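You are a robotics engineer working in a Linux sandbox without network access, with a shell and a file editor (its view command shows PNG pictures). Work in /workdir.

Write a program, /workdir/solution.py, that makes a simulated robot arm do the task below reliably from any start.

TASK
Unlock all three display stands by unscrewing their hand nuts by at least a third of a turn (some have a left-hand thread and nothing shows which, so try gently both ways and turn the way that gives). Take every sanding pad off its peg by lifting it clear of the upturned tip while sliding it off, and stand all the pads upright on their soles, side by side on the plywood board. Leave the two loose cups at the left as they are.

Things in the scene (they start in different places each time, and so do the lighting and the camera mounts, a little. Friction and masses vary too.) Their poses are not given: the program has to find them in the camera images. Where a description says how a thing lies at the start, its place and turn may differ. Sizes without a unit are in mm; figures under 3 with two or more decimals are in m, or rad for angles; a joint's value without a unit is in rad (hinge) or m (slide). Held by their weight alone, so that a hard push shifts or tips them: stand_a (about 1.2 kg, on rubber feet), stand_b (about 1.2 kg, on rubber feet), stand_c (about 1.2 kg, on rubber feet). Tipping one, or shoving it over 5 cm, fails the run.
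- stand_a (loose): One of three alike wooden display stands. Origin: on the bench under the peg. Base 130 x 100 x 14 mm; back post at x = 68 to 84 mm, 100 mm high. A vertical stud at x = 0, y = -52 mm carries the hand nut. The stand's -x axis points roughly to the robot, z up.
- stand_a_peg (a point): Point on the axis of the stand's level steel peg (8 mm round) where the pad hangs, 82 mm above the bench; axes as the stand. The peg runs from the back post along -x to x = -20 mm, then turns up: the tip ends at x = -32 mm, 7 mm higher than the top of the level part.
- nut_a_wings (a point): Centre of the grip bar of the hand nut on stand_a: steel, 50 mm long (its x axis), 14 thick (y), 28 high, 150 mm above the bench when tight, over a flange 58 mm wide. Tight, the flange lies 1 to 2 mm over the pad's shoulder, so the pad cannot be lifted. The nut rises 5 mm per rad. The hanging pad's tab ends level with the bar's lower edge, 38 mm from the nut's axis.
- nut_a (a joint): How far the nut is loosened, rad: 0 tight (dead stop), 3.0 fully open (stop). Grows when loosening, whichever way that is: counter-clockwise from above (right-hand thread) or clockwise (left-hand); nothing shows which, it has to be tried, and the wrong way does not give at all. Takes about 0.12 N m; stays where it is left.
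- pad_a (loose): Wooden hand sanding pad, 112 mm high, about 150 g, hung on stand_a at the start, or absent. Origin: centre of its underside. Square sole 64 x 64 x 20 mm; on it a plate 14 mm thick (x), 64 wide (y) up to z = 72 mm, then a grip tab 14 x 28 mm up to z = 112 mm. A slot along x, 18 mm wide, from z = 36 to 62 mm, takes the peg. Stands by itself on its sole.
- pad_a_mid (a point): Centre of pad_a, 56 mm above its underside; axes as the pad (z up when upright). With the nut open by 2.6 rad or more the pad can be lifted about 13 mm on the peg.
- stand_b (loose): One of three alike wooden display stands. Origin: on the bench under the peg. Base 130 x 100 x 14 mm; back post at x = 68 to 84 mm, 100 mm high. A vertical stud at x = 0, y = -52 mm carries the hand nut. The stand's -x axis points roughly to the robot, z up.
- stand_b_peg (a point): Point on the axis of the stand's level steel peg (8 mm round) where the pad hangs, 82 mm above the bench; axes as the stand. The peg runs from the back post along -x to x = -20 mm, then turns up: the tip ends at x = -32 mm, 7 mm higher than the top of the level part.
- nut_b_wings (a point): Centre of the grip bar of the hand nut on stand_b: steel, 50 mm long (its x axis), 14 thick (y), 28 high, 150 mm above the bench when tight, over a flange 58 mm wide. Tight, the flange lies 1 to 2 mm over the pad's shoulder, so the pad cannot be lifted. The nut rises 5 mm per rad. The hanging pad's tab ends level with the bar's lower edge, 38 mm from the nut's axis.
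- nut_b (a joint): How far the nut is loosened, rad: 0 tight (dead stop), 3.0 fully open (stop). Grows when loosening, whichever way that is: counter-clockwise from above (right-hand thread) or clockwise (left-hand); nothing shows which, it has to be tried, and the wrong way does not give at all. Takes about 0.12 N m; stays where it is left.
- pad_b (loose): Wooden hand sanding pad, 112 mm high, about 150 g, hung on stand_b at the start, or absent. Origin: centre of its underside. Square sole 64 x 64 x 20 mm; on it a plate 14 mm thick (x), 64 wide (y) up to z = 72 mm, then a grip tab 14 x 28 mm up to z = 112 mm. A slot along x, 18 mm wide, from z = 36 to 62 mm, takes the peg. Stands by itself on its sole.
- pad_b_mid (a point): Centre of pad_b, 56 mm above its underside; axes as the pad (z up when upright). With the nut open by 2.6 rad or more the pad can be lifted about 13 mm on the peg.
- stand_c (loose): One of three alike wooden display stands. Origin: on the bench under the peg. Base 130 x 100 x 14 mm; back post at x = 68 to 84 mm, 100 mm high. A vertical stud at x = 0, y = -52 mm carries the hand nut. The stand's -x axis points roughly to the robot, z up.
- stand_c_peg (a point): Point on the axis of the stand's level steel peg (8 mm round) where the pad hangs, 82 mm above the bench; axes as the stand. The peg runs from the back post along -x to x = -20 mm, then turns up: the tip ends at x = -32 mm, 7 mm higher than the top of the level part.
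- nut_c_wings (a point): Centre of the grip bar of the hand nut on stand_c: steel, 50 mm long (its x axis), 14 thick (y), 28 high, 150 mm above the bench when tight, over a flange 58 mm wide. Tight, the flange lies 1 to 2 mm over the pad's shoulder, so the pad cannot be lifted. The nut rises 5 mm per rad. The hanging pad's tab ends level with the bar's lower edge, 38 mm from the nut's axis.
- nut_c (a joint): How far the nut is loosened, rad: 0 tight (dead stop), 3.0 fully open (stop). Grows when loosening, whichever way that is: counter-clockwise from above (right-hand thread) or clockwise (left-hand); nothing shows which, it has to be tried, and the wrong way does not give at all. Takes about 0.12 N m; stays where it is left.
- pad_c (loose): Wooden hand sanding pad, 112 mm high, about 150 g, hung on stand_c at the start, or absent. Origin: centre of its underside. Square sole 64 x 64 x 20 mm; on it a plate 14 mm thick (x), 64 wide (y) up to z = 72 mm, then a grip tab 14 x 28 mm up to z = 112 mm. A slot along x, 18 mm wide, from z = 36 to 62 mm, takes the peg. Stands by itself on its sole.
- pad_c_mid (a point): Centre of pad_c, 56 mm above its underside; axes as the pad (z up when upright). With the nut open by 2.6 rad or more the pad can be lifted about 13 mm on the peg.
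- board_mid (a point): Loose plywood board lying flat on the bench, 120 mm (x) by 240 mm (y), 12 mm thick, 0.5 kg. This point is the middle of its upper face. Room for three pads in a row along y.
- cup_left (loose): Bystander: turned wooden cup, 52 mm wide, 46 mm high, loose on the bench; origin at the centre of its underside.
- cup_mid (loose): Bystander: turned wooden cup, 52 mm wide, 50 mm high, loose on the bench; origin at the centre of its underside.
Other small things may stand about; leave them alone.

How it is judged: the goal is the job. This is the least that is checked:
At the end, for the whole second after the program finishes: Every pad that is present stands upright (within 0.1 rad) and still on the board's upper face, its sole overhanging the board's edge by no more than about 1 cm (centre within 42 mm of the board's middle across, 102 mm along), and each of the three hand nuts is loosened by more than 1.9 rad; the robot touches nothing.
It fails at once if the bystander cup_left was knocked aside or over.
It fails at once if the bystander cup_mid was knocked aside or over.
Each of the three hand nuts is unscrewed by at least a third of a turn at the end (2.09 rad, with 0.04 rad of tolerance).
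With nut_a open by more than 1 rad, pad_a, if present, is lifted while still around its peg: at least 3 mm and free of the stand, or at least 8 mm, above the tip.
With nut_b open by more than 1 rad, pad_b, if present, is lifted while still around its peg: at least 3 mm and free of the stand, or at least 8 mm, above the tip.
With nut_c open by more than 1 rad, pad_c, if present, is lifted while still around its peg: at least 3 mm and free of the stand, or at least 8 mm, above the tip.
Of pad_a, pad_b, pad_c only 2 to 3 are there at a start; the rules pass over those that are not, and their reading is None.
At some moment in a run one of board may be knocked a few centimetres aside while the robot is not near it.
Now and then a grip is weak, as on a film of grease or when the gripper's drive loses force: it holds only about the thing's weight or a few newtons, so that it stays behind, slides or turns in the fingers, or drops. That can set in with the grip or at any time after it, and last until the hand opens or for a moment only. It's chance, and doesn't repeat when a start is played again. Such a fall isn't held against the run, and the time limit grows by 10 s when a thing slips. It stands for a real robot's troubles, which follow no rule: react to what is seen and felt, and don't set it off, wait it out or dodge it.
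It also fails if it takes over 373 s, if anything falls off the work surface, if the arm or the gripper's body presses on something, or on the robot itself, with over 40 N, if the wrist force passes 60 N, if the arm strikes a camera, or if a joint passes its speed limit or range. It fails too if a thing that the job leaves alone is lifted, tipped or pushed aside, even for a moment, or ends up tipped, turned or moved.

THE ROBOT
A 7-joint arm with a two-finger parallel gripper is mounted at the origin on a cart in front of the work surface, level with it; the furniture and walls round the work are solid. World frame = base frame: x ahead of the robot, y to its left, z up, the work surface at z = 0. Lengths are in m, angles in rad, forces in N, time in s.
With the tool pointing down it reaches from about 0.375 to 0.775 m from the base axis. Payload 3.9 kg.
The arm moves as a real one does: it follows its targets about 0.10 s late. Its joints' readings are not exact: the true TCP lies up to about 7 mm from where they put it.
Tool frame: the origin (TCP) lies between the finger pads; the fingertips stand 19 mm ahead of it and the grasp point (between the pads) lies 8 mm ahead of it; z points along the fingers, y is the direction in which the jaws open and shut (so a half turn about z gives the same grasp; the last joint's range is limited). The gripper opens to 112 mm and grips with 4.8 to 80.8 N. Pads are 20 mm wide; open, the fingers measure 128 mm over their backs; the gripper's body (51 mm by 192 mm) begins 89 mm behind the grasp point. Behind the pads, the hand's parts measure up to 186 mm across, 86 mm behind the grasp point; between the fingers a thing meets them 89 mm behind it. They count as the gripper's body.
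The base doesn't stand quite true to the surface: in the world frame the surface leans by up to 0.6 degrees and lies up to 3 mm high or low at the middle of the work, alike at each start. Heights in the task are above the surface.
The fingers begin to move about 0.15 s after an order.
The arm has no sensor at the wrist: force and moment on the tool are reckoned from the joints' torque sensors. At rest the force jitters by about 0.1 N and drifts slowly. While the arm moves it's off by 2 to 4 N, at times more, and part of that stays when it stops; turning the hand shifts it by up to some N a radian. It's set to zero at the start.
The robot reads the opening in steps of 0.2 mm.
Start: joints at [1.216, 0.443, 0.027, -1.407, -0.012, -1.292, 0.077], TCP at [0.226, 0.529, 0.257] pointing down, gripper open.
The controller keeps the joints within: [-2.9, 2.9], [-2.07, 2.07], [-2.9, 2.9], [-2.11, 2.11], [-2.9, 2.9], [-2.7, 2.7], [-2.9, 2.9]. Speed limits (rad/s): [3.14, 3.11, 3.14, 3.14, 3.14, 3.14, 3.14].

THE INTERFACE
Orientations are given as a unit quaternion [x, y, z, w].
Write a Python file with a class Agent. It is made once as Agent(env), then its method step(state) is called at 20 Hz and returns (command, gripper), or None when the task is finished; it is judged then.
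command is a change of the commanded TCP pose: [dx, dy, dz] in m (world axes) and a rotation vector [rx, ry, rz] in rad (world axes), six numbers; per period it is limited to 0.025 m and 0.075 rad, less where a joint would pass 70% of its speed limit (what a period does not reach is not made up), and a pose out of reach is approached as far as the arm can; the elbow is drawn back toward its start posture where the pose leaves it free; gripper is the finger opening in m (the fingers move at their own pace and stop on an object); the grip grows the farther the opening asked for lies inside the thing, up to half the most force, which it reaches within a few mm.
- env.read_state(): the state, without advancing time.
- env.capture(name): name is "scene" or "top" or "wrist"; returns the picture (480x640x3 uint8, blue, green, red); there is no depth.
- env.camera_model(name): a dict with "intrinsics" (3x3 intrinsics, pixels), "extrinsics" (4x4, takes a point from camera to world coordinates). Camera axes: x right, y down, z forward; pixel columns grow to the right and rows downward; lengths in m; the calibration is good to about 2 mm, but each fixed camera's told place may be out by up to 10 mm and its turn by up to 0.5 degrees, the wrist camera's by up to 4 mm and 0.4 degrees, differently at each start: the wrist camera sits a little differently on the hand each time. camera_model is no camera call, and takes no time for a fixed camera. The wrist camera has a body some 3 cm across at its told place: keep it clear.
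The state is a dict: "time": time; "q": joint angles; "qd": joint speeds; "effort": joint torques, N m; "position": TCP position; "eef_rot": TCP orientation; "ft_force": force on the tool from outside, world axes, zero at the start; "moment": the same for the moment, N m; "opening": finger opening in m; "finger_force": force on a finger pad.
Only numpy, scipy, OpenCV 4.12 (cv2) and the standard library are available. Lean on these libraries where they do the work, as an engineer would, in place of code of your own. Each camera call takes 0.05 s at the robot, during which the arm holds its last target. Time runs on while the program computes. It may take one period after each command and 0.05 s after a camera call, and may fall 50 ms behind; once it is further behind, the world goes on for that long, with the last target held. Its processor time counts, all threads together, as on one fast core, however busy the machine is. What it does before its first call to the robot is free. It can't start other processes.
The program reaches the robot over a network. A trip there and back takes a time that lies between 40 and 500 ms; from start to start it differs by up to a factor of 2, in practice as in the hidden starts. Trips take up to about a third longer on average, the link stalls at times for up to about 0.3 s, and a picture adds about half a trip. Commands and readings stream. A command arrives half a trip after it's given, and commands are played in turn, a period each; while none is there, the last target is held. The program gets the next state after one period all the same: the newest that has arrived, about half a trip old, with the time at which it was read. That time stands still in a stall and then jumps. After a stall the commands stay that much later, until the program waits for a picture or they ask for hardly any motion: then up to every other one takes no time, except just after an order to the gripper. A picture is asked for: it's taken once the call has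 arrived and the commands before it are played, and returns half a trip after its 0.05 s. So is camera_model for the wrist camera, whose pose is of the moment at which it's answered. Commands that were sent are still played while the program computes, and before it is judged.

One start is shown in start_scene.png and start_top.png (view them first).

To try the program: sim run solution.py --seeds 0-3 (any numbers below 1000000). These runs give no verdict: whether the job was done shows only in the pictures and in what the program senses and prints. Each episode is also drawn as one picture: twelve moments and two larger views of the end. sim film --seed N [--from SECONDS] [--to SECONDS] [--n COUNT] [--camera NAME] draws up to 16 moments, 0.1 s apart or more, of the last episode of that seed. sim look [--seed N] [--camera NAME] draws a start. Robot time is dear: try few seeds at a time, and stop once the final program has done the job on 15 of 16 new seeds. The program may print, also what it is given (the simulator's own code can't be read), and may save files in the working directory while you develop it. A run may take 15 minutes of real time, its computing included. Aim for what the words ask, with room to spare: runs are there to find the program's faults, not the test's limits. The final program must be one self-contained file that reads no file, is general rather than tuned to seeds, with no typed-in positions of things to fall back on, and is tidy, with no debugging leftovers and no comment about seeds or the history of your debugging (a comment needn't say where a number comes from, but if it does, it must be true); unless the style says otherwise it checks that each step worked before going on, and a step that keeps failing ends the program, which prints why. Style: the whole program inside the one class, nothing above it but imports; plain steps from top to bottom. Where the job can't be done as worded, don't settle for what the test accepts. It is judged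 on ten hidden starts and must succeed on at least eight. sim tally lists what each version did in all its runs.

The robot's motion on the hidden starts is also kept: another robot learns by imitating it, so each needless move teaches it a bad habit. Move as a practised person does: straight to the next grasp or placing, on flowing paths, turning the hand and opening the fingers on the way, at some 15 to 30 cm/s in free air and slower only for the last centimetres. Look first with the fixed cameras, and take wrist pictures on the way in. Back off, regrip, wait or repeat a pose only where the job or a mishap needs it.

View /workdir/start_scene.png

View /workdir/start_top.png

```bash
cd /workdir; ls -la; sim --help; sim run --help; sim look --help; sim film --help; nproc; python3 -c "import cv2,scipy,numpy;print(cv2.__version__,scipy.__version__,numpy.__version__)"; python3 -c "import matplotlib"
```

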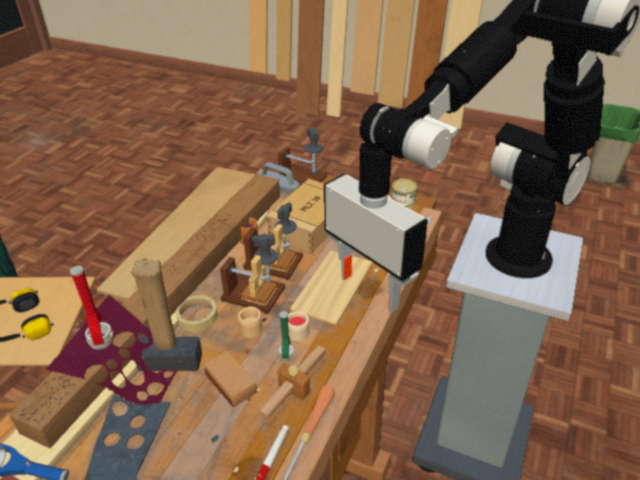

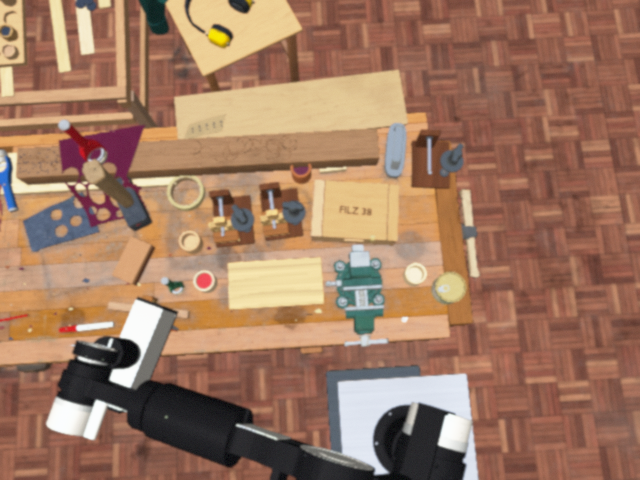

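```text
total 932
drwxr-xr-x  3 agent agent   4096 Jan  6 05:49 .
drwxr-xr-x 23 root  root    4096 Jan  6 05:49 ..
drwxr-xr-x  2 agent agent   4096 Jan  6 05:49 pics
-rw-r--r--  1 agent agent 497779 Jan  1  1970 start_scene.png
-rw-r--r--  1 agent agent 441307 Jan  1  1970 start_top.png
usage: sim [-h] {run,look,film,tally} ...

positional arguments:
  {run,look,film,tally}

options:
  -h, --help            show this help message and exit
usage: sim run [-h] [--seeds SEEDS] [--film] program

positional arguments:
  program

options:
  -h, --help     show this help message and exit
  --seeds SEEDS
  --film
usage: sim look [-h] [--seed SEED] [--camera CAMERA]

options:
  -h, --help       show this help message and exit
  --seed SEED
  --camera CAMERA
usage: sim film [-h] [--seed SEED] [--from START] [--to STOP] [--n N]
                [--camera CAMERA]

options:
  -h, --help       show this help message and exit
  --seed SEED
  --from START
  --to STOP
  --n N
  --camera CAMERA
4
4.12.0 1.16.1 2.3.5
Traceback (most recent call last):
  File "<string>", line 1, in <module>
    import matplotlib
ModuleNotFoundError: No module named 'matplotlib'
```

```bash
cd /workdir; for s in 0 1 2 3 4 5; do sim look --seed $s --camera top; done; sim look --seed 0 --camera wrist; sim look --seed 1; ls pics; sim tally
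```

```text
picture: /workdir/pics/look_1.png
picture: /workdir/pics/look_2.png
picture: /workdir/pics/look_3.png
picture: /workdir/pics/look_4.png
picture: /workdir/pics/look_5.png
picture: /workdir/pics/look_6.png
picture: /workdir/pics/look_7.png
picture: /workdir/pics/look_8.png
look_1.png
look_2.png
look_3.png
look_4.png
look_5.png
look_6.png
look_7.png
look_8.png
no runs yet
```

```bash
cd /workdir; python3 -c "
import cv2,numpy as np
I=[cv2.imread(f'pics/look_{i}.png') for i in range(1,9)]
print([i.shape for i in I])
cv2.imwrite('m.png',np.vstack([np.hstack(I[:3]),np.hstack(I[3:6])]))"
```

View /workdir/m.png

View /workdir/pics/look_7.png

View /workdir/pics/look_8.png

```text
[(480, 640, 3), (480, 640, 3), (480, 640, 3), (480, 640, 3), (480, 640, 3), (480, 640, 3), (480, 640, 3), (480, 640, 3)]
```

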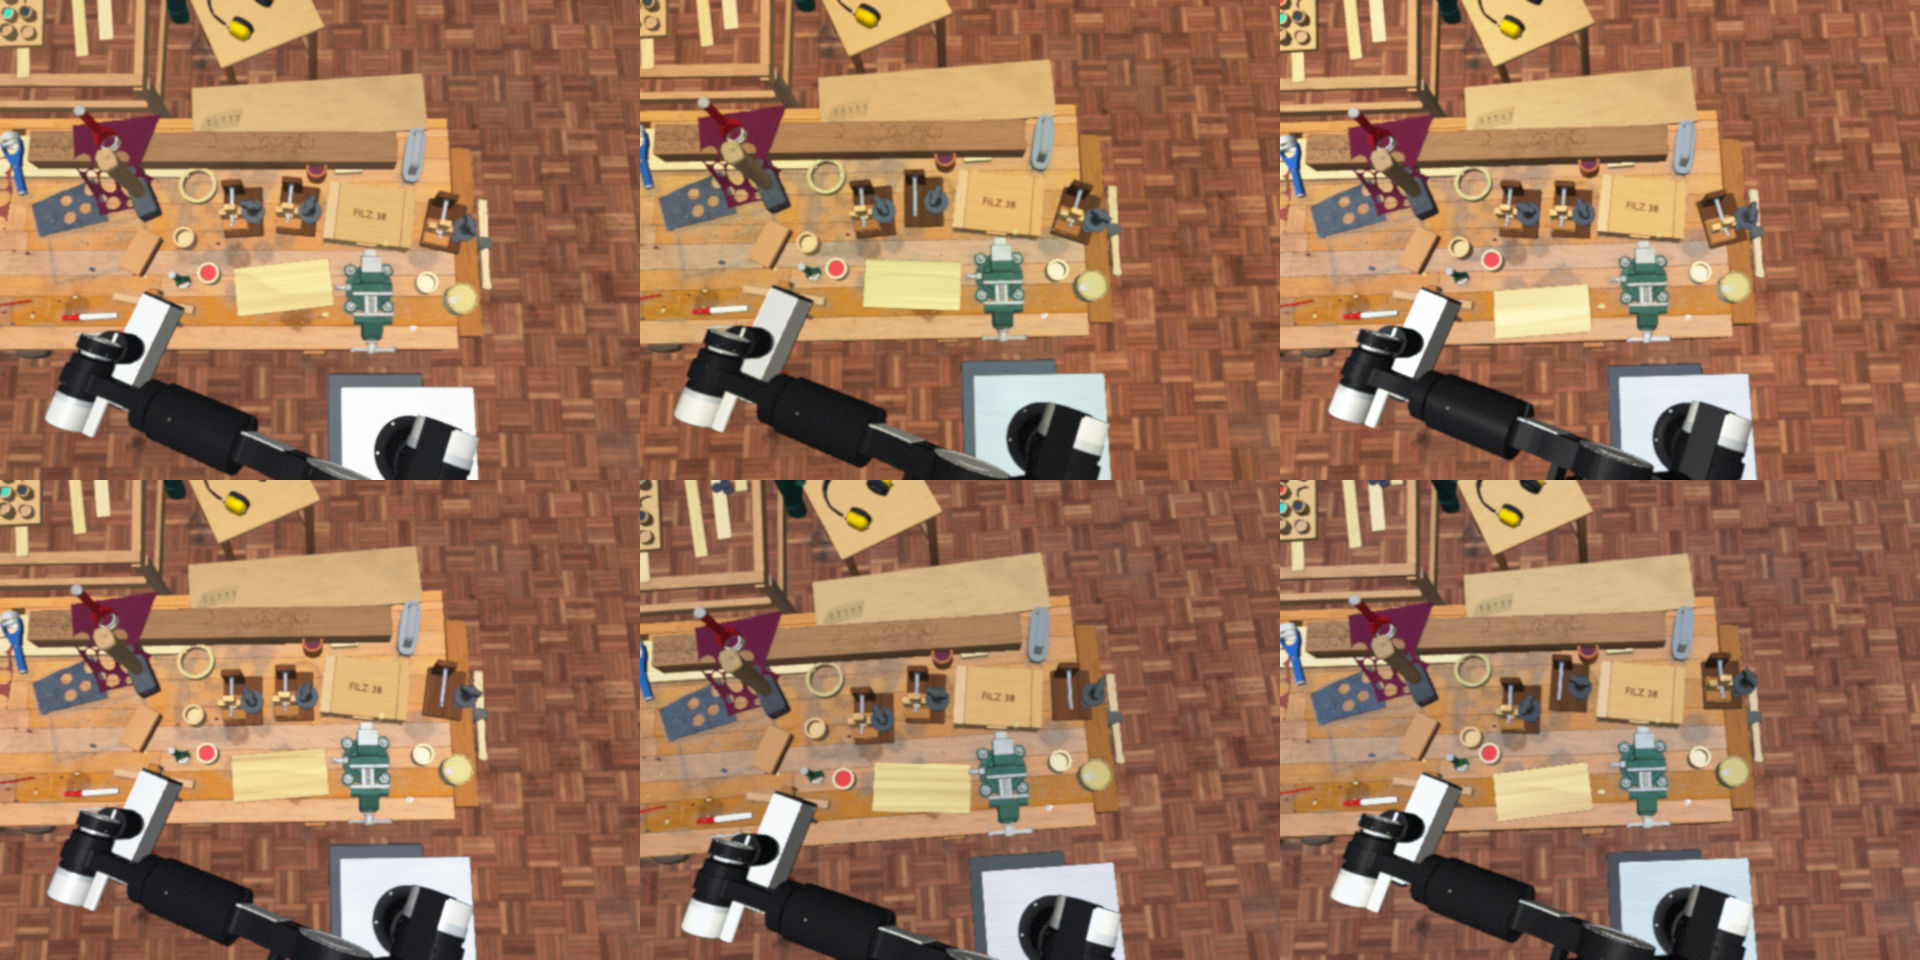

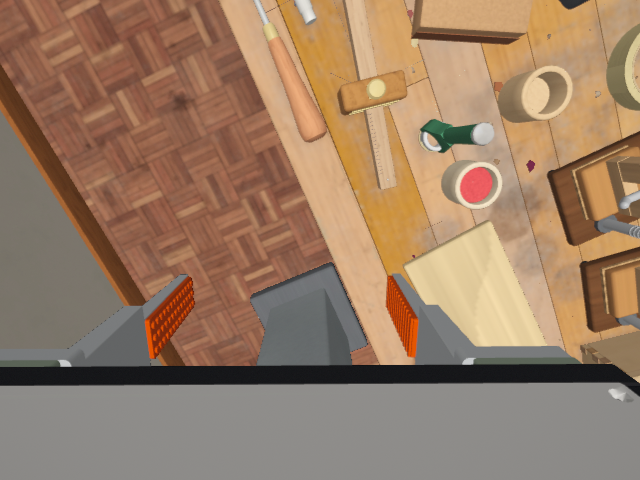

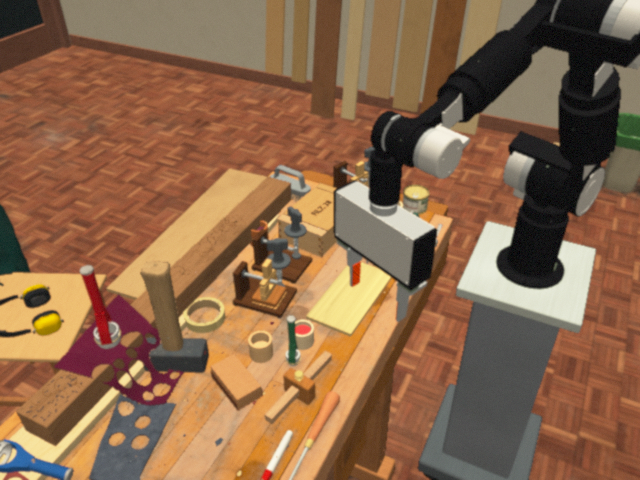

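```bash
cd /workdir; mkdir -p d; cat > p0.py <<'E'
import numpy as np, cv2, pickle, time, os
from scipy.spatial.transform import Rotation as R
class Agent:
    def __init__(s,env): s.env=env
    def step(s,st):
        np.set_printoptions(precision=4,suppress=True)
        D={'st':st}
        for n in ['top','scene','wrist']:
            D[n]=(s.env.capture(n),s.env.camera_model(n)); print(n,D[n][1],s.env.read_state()['time'])
        T=np.eye(4);T[:3,:3]=R.from_quat(st['eef_rot']).as_matrix();T[:3,3]=st['position']
        print(st,T,np.linalg.inv(T)@D['wrist'][1]['extrinsics'],sep='\n')
        pickle.dump(D,open('/workdir/d/start_%d.pkl'%int(D['top'][0].sum()),'wb'))
        return None
E
time sim run p0.py --seeds 0; ls d
```

```text
seed 0: ran (2.43 s)
  peaks (forces smoothed over 0.04 s; joint_speed as a share of its limit): {'wrist_N': 0.14, 'joint_speed': 0.0}
  printed:
    top {'intrinsics': array([[562.1865,   0.    , 317.0888],
           [  0.    , 562.1865, 245.3859],
           [  0.    ,   0.    ,   1.    ]]), 'extrinsics': array([[-0.0073, -0.9788,  0.2048,  0.2116],
           [-1.    ,  0.0082,  0.0032,  0.2125],
           [-0.0048, -0.2048, -0.9788,  1.4066],
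           [ 0.    ,  0.    ,  0.    ,  1.    ]])} 0.2167
    scene {'intrinsics': array([[586.5785,   0.    , 324.7665],
           [  0.    , 586.5785, 230.2607],
           [  0.    ,   0.    ,   1.    ]]), 'extrinsics': array([[-0.9163, -0.2252,  0.3313, -0.0492],
           [-0.3998,  0.5631, -0.7232,  1.258 ],
           [-0.0237, -0.7951, -0.606 ,  1.0029],
           [ 0.    ,  0.    ,  0.    ,  1.    ]])} 0.525
    wrist {'intrinsics': array([[348.8235,   0.    , 316.6741],
           [  0.    , 348.8235, 237.387 ],
           [  0.    ,   0.    ,   1.    ]]), 'extrinsics': array([[ 0.9195, -0.3798, -0.1015,  0.2725],
           [-0.3931, -0.8883, -0.2374,  0.5955],
           [ 0.    ,  0.2582, -0.9661,  0.4291],
           [ 0.    ,  0.    ,  0.    ,  1.    ]])} 1.025
    {'time': 0.0, 'q': array([ 1.2159,  0.4435,  0.0275, -1.408 , -0.0121, -1.2916,  0.077 ]), 'qd': array([-0.001 , -0.0004, -0.0007, -0.0001,  0.0004,  0.0017,  0.0004]), 'effort': array([  0.0207, -41.0709,  -1.5008,  17.7749,  -0.7278,  -0.0141,
             0.0254]), 'position': array([0.2257, 0.5285, 0.2568]), 'eef_rot': array([ 0.8345,  0.551 , -0.0006,  0.0004]), 'ft_force': array([0., 0., 0.]), 'moment': array([-0.0043, -0.0028, -0.0065]), 'finger_force': 0.0, 'opening': 0.112046}
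    [[ 0.3928  0.9196 -0.0006  0.2257]
     [ 0.9196 -0.3928 -0.0013  0.5285]
     [-0.0014 -0.0001 -1.      0.2568]
     [ 0.      0.      0.      1.    ]]
    [[-0.0003 -0.9664 -0.2569  0.0798]
     [ 1.     -0.0003 -0.      0.0167]
     [-0.0001 -0.2569  0.9664 -0.1724]
     [ 0.      0.      0.      1.    ]]
1 run
start_114292629.pkl

real	0m11.087s
user	0m0.048s
sys	0m0.009s
```

```bash
cd /workdir; cat > t1.py <<'E'
import pickle,glob,cv2,numpy as np
D=pickle.load(open(glob.glob('d/start_*')[0],'rb'))
im,c=D['top'];K=c['intrinsics'];T=c['extrinsics']
def bp(u,v,z):
    d=T[:3,:3]@np.linalg.solve(K,[u,v,1]);return T[:3,3]+d*(z-T[2,3])/d[2]
for n,u,v,z in [('na',256,211,.164),('nb',314,205,.164),('nc',468,228,.164),('board',283,287,.012),('vise',370,295,.05),('box',368,213,.06)]:print(n,bp(u,v,z))
cv2.imwrite('m.png',cv2.resize(im[150:350,170:500],None,fx=5,fy=5,interpolation=cv2.INTER_CUBIC))
E
python3 t1.py
```

View /workdir/m.png

```text
na [0.55320673 0.35574343 0.164     ]
nb [0.56629437 0.22291489 0.164     ]
nc [ 0.50910198 -0.12630369  0.164     ]
board [0.39802959 0.30289632 0.012     ]
vise [0.37179474 0.08978125 0.05      ]
box [0.57427384 0.09021596 0.06      ]
```

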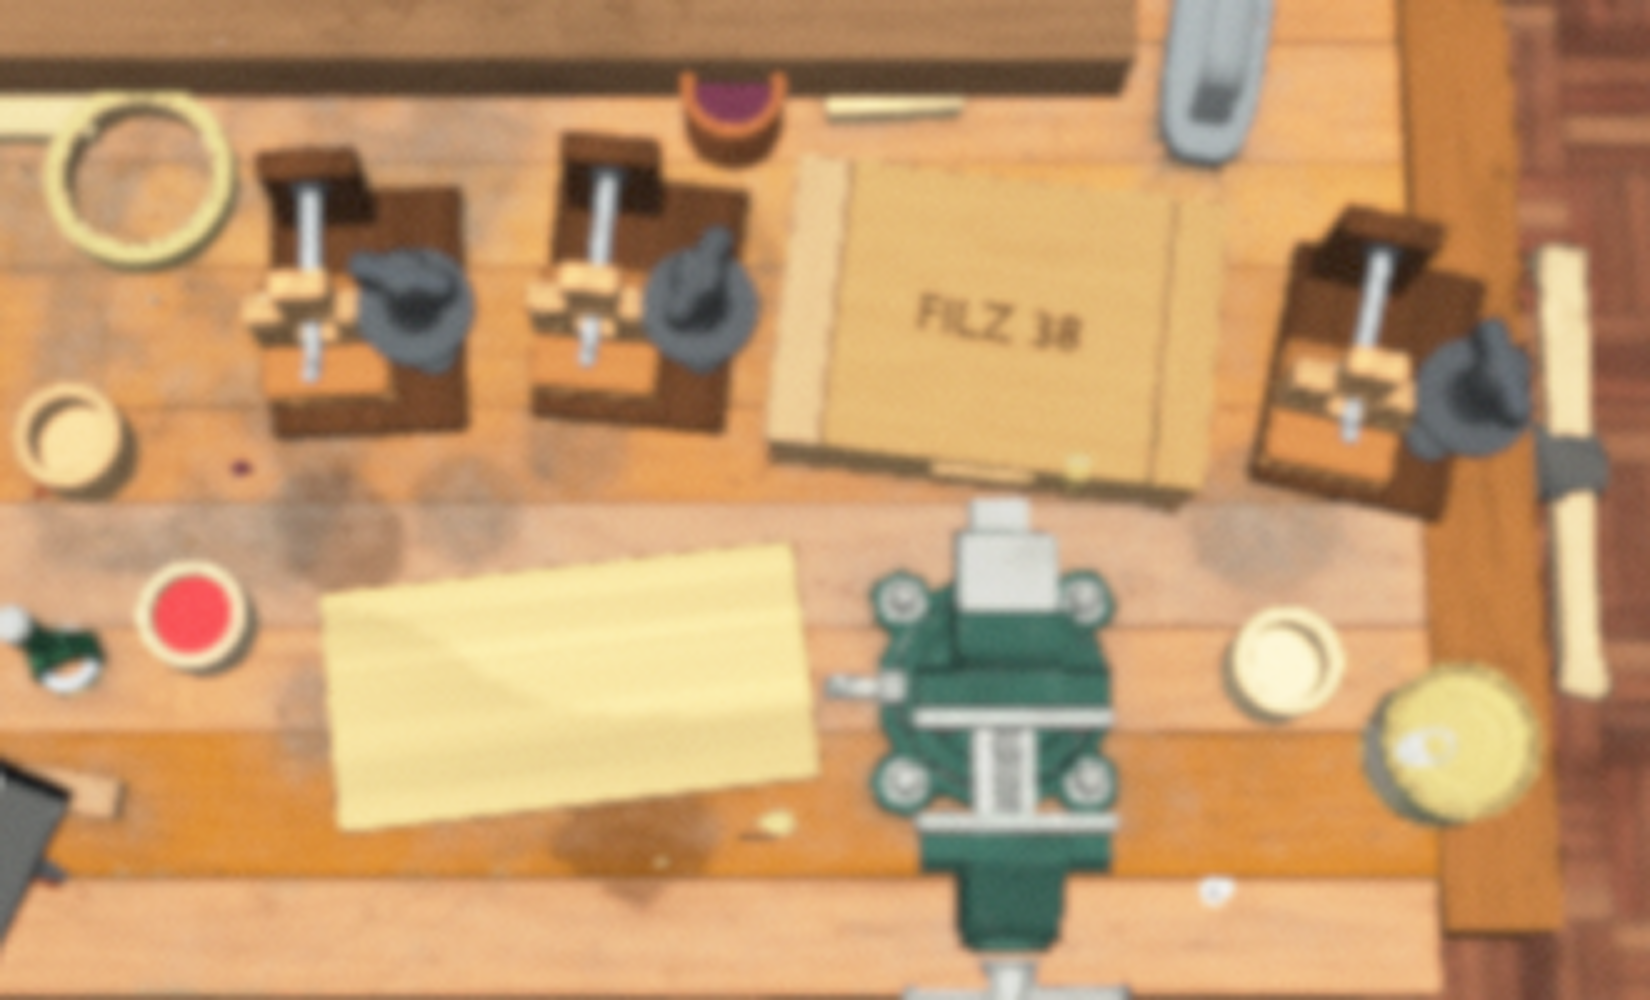

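```bash
cd /workdir; cat > base.txt <<'E'
import numpy as np, cv2, pickle, time, os
from scipy.spatial.transform import Rotation as R
np.set_printoptions(precision=4,suppress=True,linewidth=200)
class Agent:
    def __init__(s,env):
        s.env=env; s.g=s.run(); s.log=[]; s.pics=[]; s.grip=.112; s.p=None
    def step(s,st):
        s.st=st
        if s.p is None: s.p=np.array(st['position']); s.r=R.from_quat(st['eef_rot']); m=s.r.as_matrix(); s.yaw=np.arctan2(m[1,0],m[0,0])
        s.log.append((st,s.p.copy(),s.yaw,s.grip))
        o=next(s.g,None)
        if o is None: pickle.dump((s.log,s.pics),open('/workdir/d/%s.pkl'%s.NAME,'wb'))
        return o
    def go(s,p,yaw,v=.25,w=1.2):
        p0,y0=s.p.copy(),s.yaw; p=np.array(p,float)
        n=int(max(np.linalg.norm(p-p0)/v,abs(yaw-y0)/w)*1.5*20)+3
        for i in range(1,n+1):
            u=i/n;u=u*u*(3-2*u)
            q=p0+(p-p0)*u; s.yaw=y0+(yaw-y0)*u; r=R.from_euler('xz',[np.pi,s.yaw])
            c=np.r_[q-s.p,(r*s.r.inv()).as_rotvec()]; s.p,s.r=q,r
            yield c,s.grip
    def wait(s,n):
        for i in range(n): yield np.zeros(6),s.grip
    def pic(s,n='wrist'):
        yield from s.wait(6)
        im=s.env.capture(n);c=s.env.camera_model(n);st=s.env.read_state()
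        s.pics.append((n,im,c,st))
        T=np.eye(4);T[:3,:3]=R.from_quat(st['eef_rot']).as_matrix();T[:3,3]=st['position']
        print(st['time'],st['position']-s.p,(R.from_quat(st['eef_rot'])*s.r.inv()).as_rotvec(),(np.linalg.inv(T)@c['extrinsics'])[:3,3],s.yaw,st['q'],st['opening'],st['ft_force'])
E
cat base.txt > p1.py; cat >> p1.py <<'E'
    NAME='p1'
    def run(s):
        yield from s.pic()
        s.grip=.06
        yield from s.go([.553,.356,.24],1.2); yield from s.pic()
        s.grip=.04
        yield from s.go([.553,.356,.205],0); yield from s.pic()
        yield from s.go([.566,.223,.205],-1.0); yield from s.pic()
        yield from s.go([.509,-.126,.205],-1.57); yield from s.pic()
        yield from s.pic('top'); yield from s.pic('scene')
        yield from s.go([.42,-.03,.25],-1.57); yield from s.pic()
        yield from s.go([.40,.15,.25],-1.57); yield from s.pic()
        yield from s.go([.40,.3,.2],-1.57); yield from s.pic()
        yield from s.pic('top'); yield from s.pic('scene')
E
sim run p1.py --seeds 0; python3 -c "
import pickle,cv2,numpy as np
l,p=pickle.load(open('d/p1.pkl','rb'));I=[x[1] for x in p]
cv2.imwrite('m.png',cv2.resize(np.vstack([np.hstack(I[1:3]),np.hstack(I[3:5])]),None,fx=1.5,fy=1.5,interpolation=cv2.INTER_CUBIC))
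cv2.imwrite('m2.png',np.vstack([np.hstack([I[5],I[10],I[11]]),np.hstack(I[7:10])]))"
```

View /workdir/m.png

View /workdir/m2.png

```text
seed 0: ran (21.29 s, 0.08 s of it while the program computed)
  peaks (forces smoothed over 0.04 s; joint_speed as a share of its limit): {'wrist_N': 1.31, 'joint_speed': 0.32}
  printed:
    0.7083 [0.0001 0.0003 0.0003] [ 0.0008 -0.0003 -0.    ] [ 0.0796  0.0167 -0.1721] 1.1670711675540053 [ 1.2159  0.4435  0.0275 -1.4072 -0.0121 -1.2916  0.077 ] 0.112046 [-0.0047 -0.2888 -0.5449]
    3.8917 [0.0004 0.0006 0.0003] [ 0.0013 -0.0004  0.001 ] [ 0.0796  0.0167 -0.1721] 1.2 [ 0.6078  0.6312  0.0425 -1.1433 -0.0248 -1.3665 -0.5539] 0.060016 [-2.1139  0.4112 -0.6633]
    6.3583 [-0.0004  0.0008 -0.0011] [-0.0017  0.001   0.0009] [ 0.0796  0.0167 -0.1721] 0.0 [ 0.6877  0.683  -0.1035 -1.1685  0.067  -1.2951  0.588 ] 0.03993 [ 3.2642 -2.3062 -0.3872]
    8.5667 [0.0002 0.0003 0.0007] [-0.0008 -0.0007 -0.0004] [ 0.0796  0.0167 -0.1721] -1.0 [ 0.5655  0.6021 -0.2107 -1.3254  0.1251 -1.2266  1.349 ] 0.03993 [ 1.5314 -6.5067  0.2859]
    11.7083 [0.0004 0.0004 0.001 ] [-0.001  -0.0002  0.0002] [ 0.0796  0.0167 -0.1721] -1.57 [ 0.0001  0.4397 -0.2351 -1.5887  0.109  -1.1256  1.3094] 0.03993 [-0.2363 -7.0557 -0.5144]
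    12.3083 [0.0003 0.0004 0.0007] [-0.0011 -0.0003  0.0001] [-0.3371  0.297  -1.2013] -1.57 [-0.0145  0.4343 -0.2139 -1.5938  0.0981 -1.1236  1.3183] 0.03993 [-0.4828 -7.1358 -1.0581]
    12.925 [0.0003 0.0003 0.0007] [-0.0012 -0.0003  0.0001] [-1.3832  0.557  -0.799 ] -1.57 [-0.0279  0.4292 -0.1945 -1.598   0.0882 -1.1226  1.3264] 0.03993 [ 0.4772 -7.2475 -0.6099]
    14.6667 [0.0004 0.0017 0.0009] [-0.0013 -0.0009  0.0033] [ 0.0796  0.0167 -0.1721] -1.57 [ 0.1641  0.1691 -0.1578 -1.8139  0.0274 -1.16    1.5643] 0.03993 [ 0.3104 -8.5382 -0.6041]
    16.7333 [0.0003 0.0001 0.0006] [-0.0024 -0.0004  0.0001] [ 0.0796  0.0167 -0.1721] -1.57 [ 0.4631  0.1553 -0.0137 -1.8244 -0.0003 -1.1625  2.0195] 0.03993 [-0.4378 -7.1323 -0.8276]
    18.5833 [0.0006 0.     0.0007] [-0.0029 -0.0012  0.0009] [ 0.0796  0.0167 -0.1721] -1.57 [ 0.6834  0.3362  0.0501 -1.7251 -0.0221 -1.0819  2.3103] 0.03993 [-0.1494 -8.2578  0.5155]
    19.1667 [0.0002 0.0002 0.0005] [-0.0016 -0.     -0.0001] [ 0.0895  0.1887 -1.2059] -1.57 [ 0.6912  0.3381  0.0395 -1.723  -0.0162 -1.0818  2.3062] 0.03993 [ 0.3521 -7.9759 -0.5543]
    19.825 [0.0003 0.0003 0.0006] [-0.0013 -0.0001 -0.0001] [-0.9569  0.4487 -0.8036] -1.57 [ 0.6982  0.3396  0.0305 -1.7211 -0.0127 -1.0818  2.303 ] 0.03993 [-0.2064 -7.4465  0.0676]
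seed 0 drawn, picture: /workdir/pics/film_2_0.png
1 run
```

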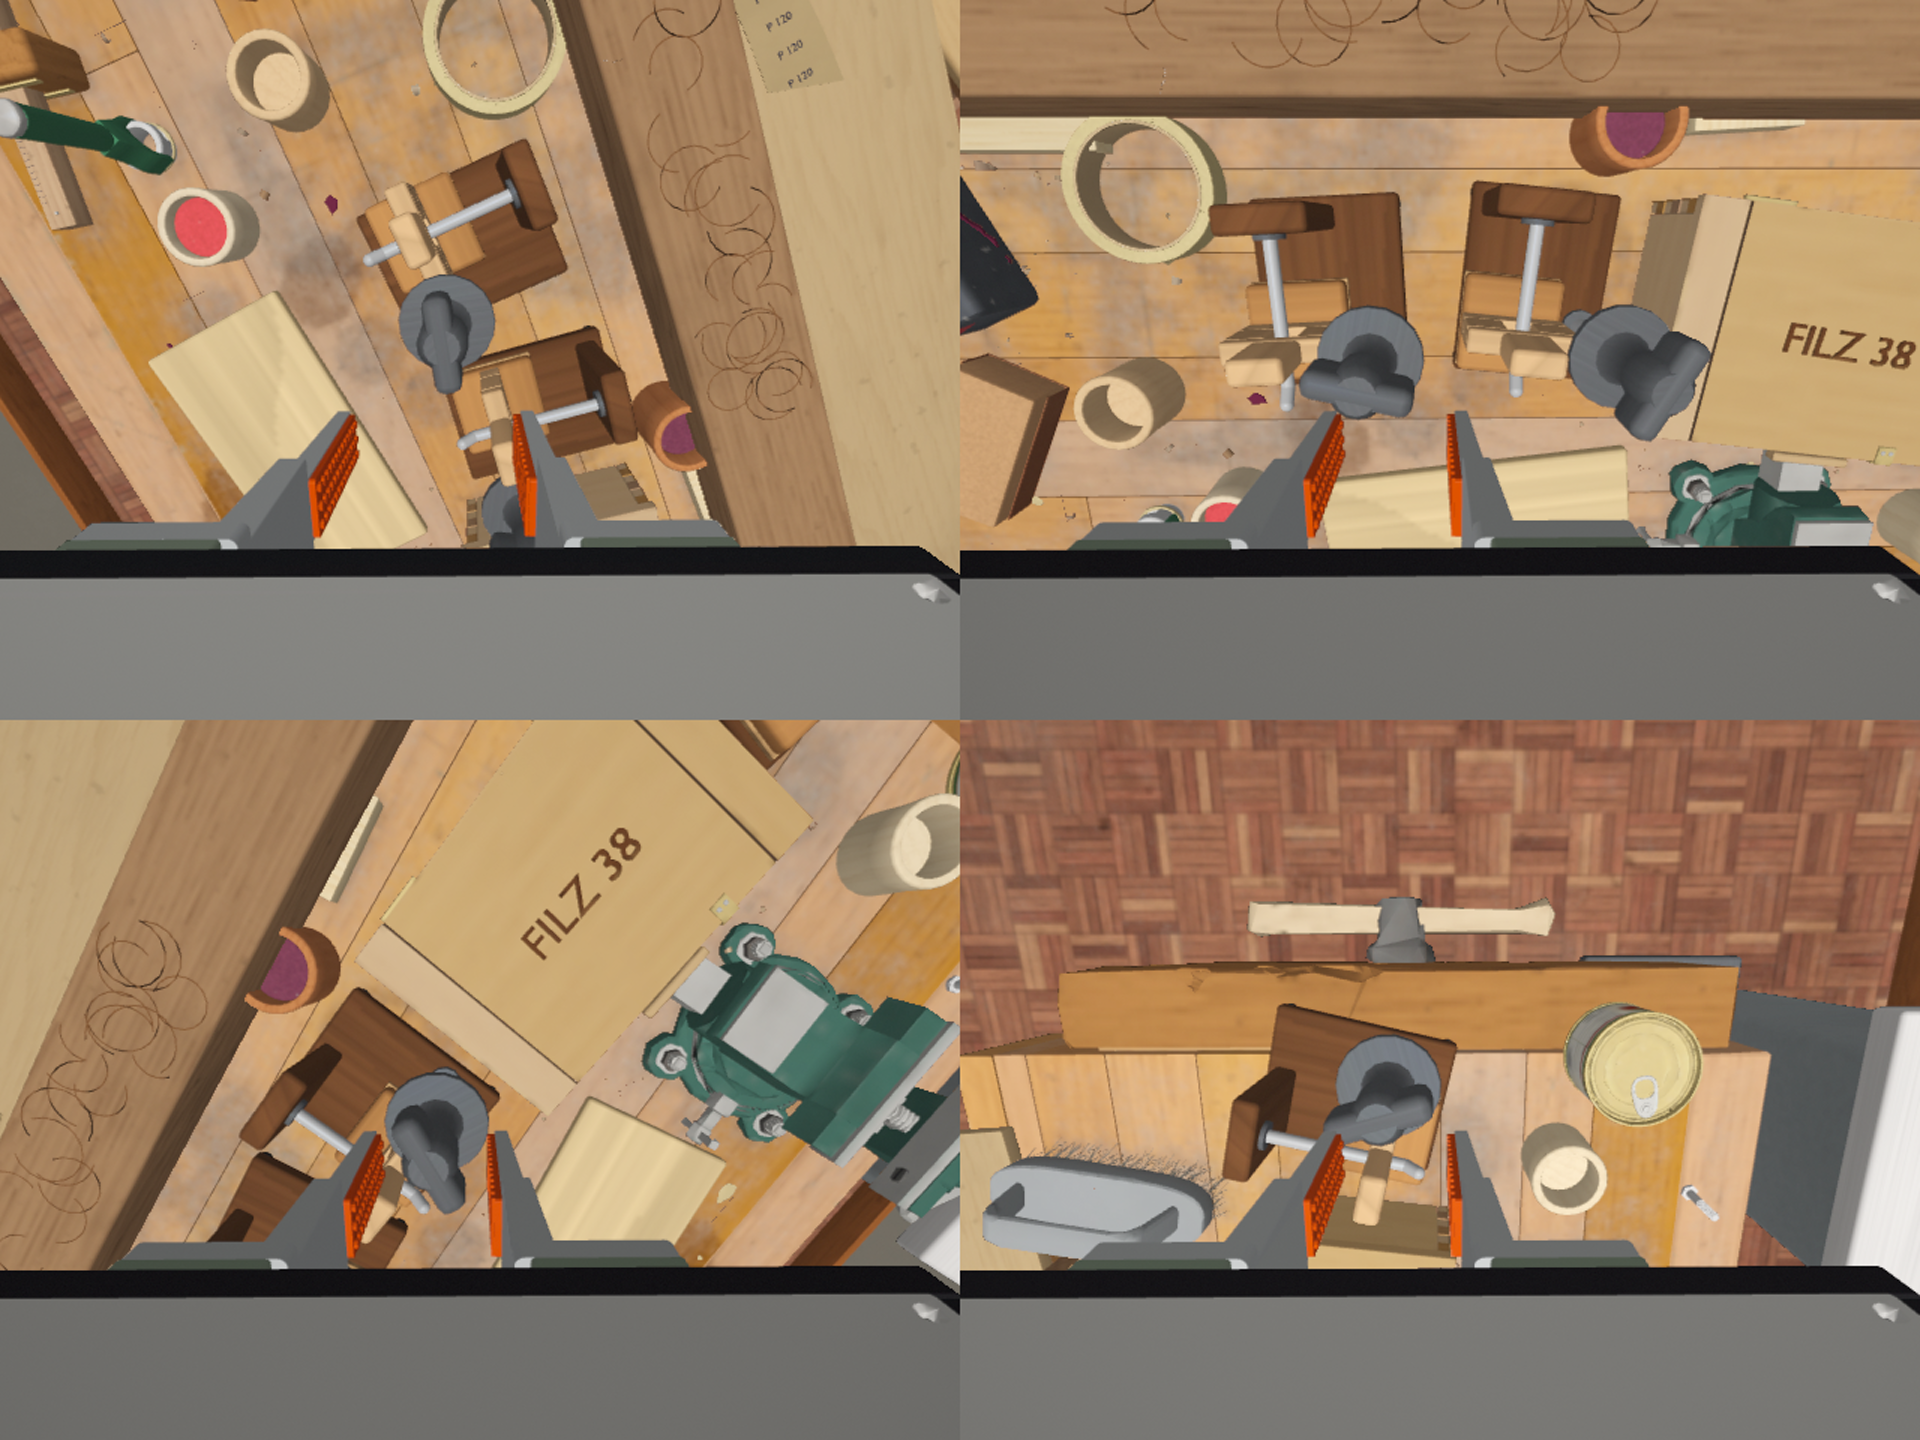

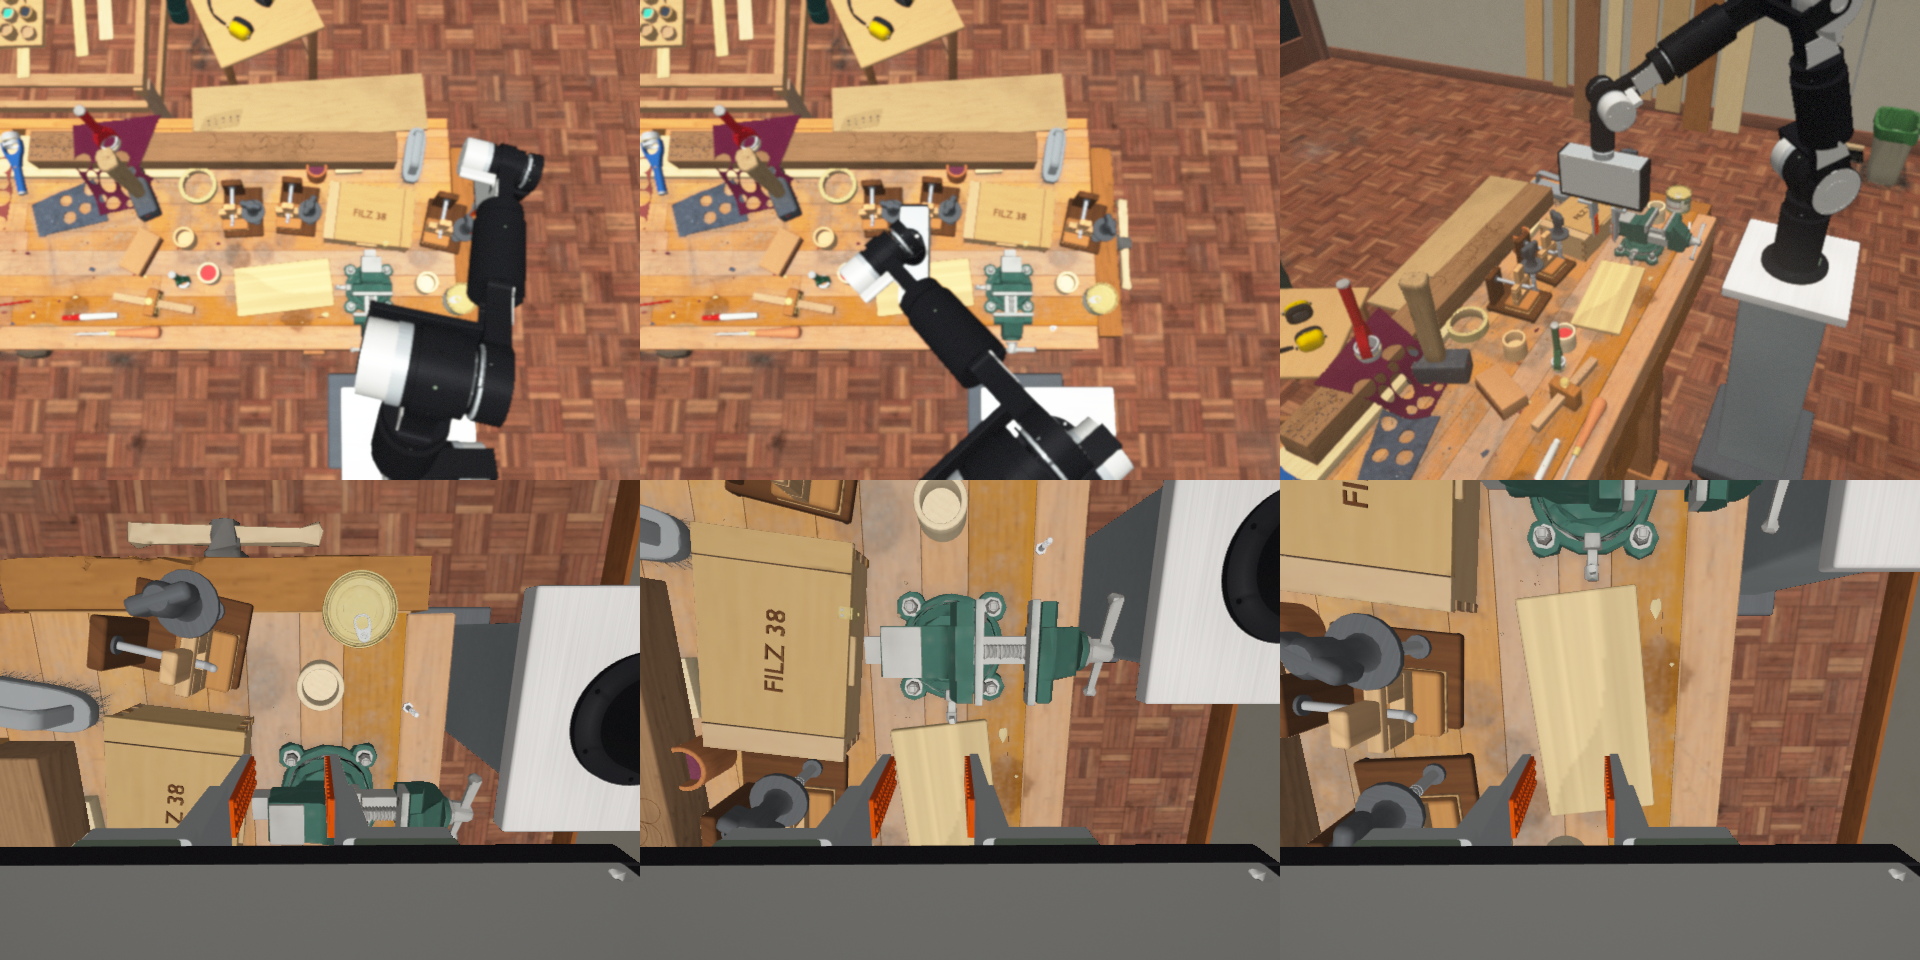

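```bash
cd /workdir; cat > t2.py <<'E'
import pickle,cv2,numpy as np
l,p=pickle.load(open('d/p1.pkl','rb'));I=[x[1] for x in p]
def crop(i,x,y,w=200,h=160,f=5):
    c=cv2.resize(I[i][y:y+h,x:x+w],None,fx=f,fy=f,interpolation=cv2.INTER_CUBIC)
    c=(255*(c/255)**.75).astype('uint8')
    return c
cv2.imwrite('m.png',np.vstack([np.hstack([crop(2,315,140),crop(7,70,70)]),np.hstack([crop(9,0,110),crop(2,190,215)])]))
def tri(obs):
    A=np.zeros((3,3));b=np.zeros(3)
    for i,u,v in obs:
        c=p[i][2];T=c['extrinsics'];d=T[:3,:3]@np.linalg.solve(c['intrinsics'],[u,v,1]);d/=np.linalg.norm(d);M=np.eye(3)-np.outer(d,d);A+=M;b+=M@T[:3,3]
    return np.linalg.solve(A,b).round(3)
print('green',tri([(0,483,133),(1,7,79)]))
print('vise jaw',tri([(8,340,122),(7,369,303)]), tri([(8,340,223),(10,353,293)]))
print('vise jaw2',tri([(8,394,223),(10,354,314)]))
print('box',tri([(8,213,63),(7,245,250)]))
print('cup',tri([(8,300,18),(7,320,208)]),tri([(4,406,305),(7,320,208)]))
print('can',tri([(4,455,233),(7,362,128)]))
print('redcup',tri([(0,477,184),(1,131,151)]))
E
python3 t2.py
```

View /workdir/m.png

```text
green [0.401 0.551 0.133]
vise jaw [0.356 0.05  0.095] [0.365 0.135 0.136]
vise jaw2 [0.319 0.134 0.136]
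box [ 0.478 -0.002  0.075]
cup [ 0.4   -0.043  0.058] [ 0.399 -0.041  0.041]
can [ 0.359 -0.124  0.053]
redcup [0.418 0.488 0.044]
```

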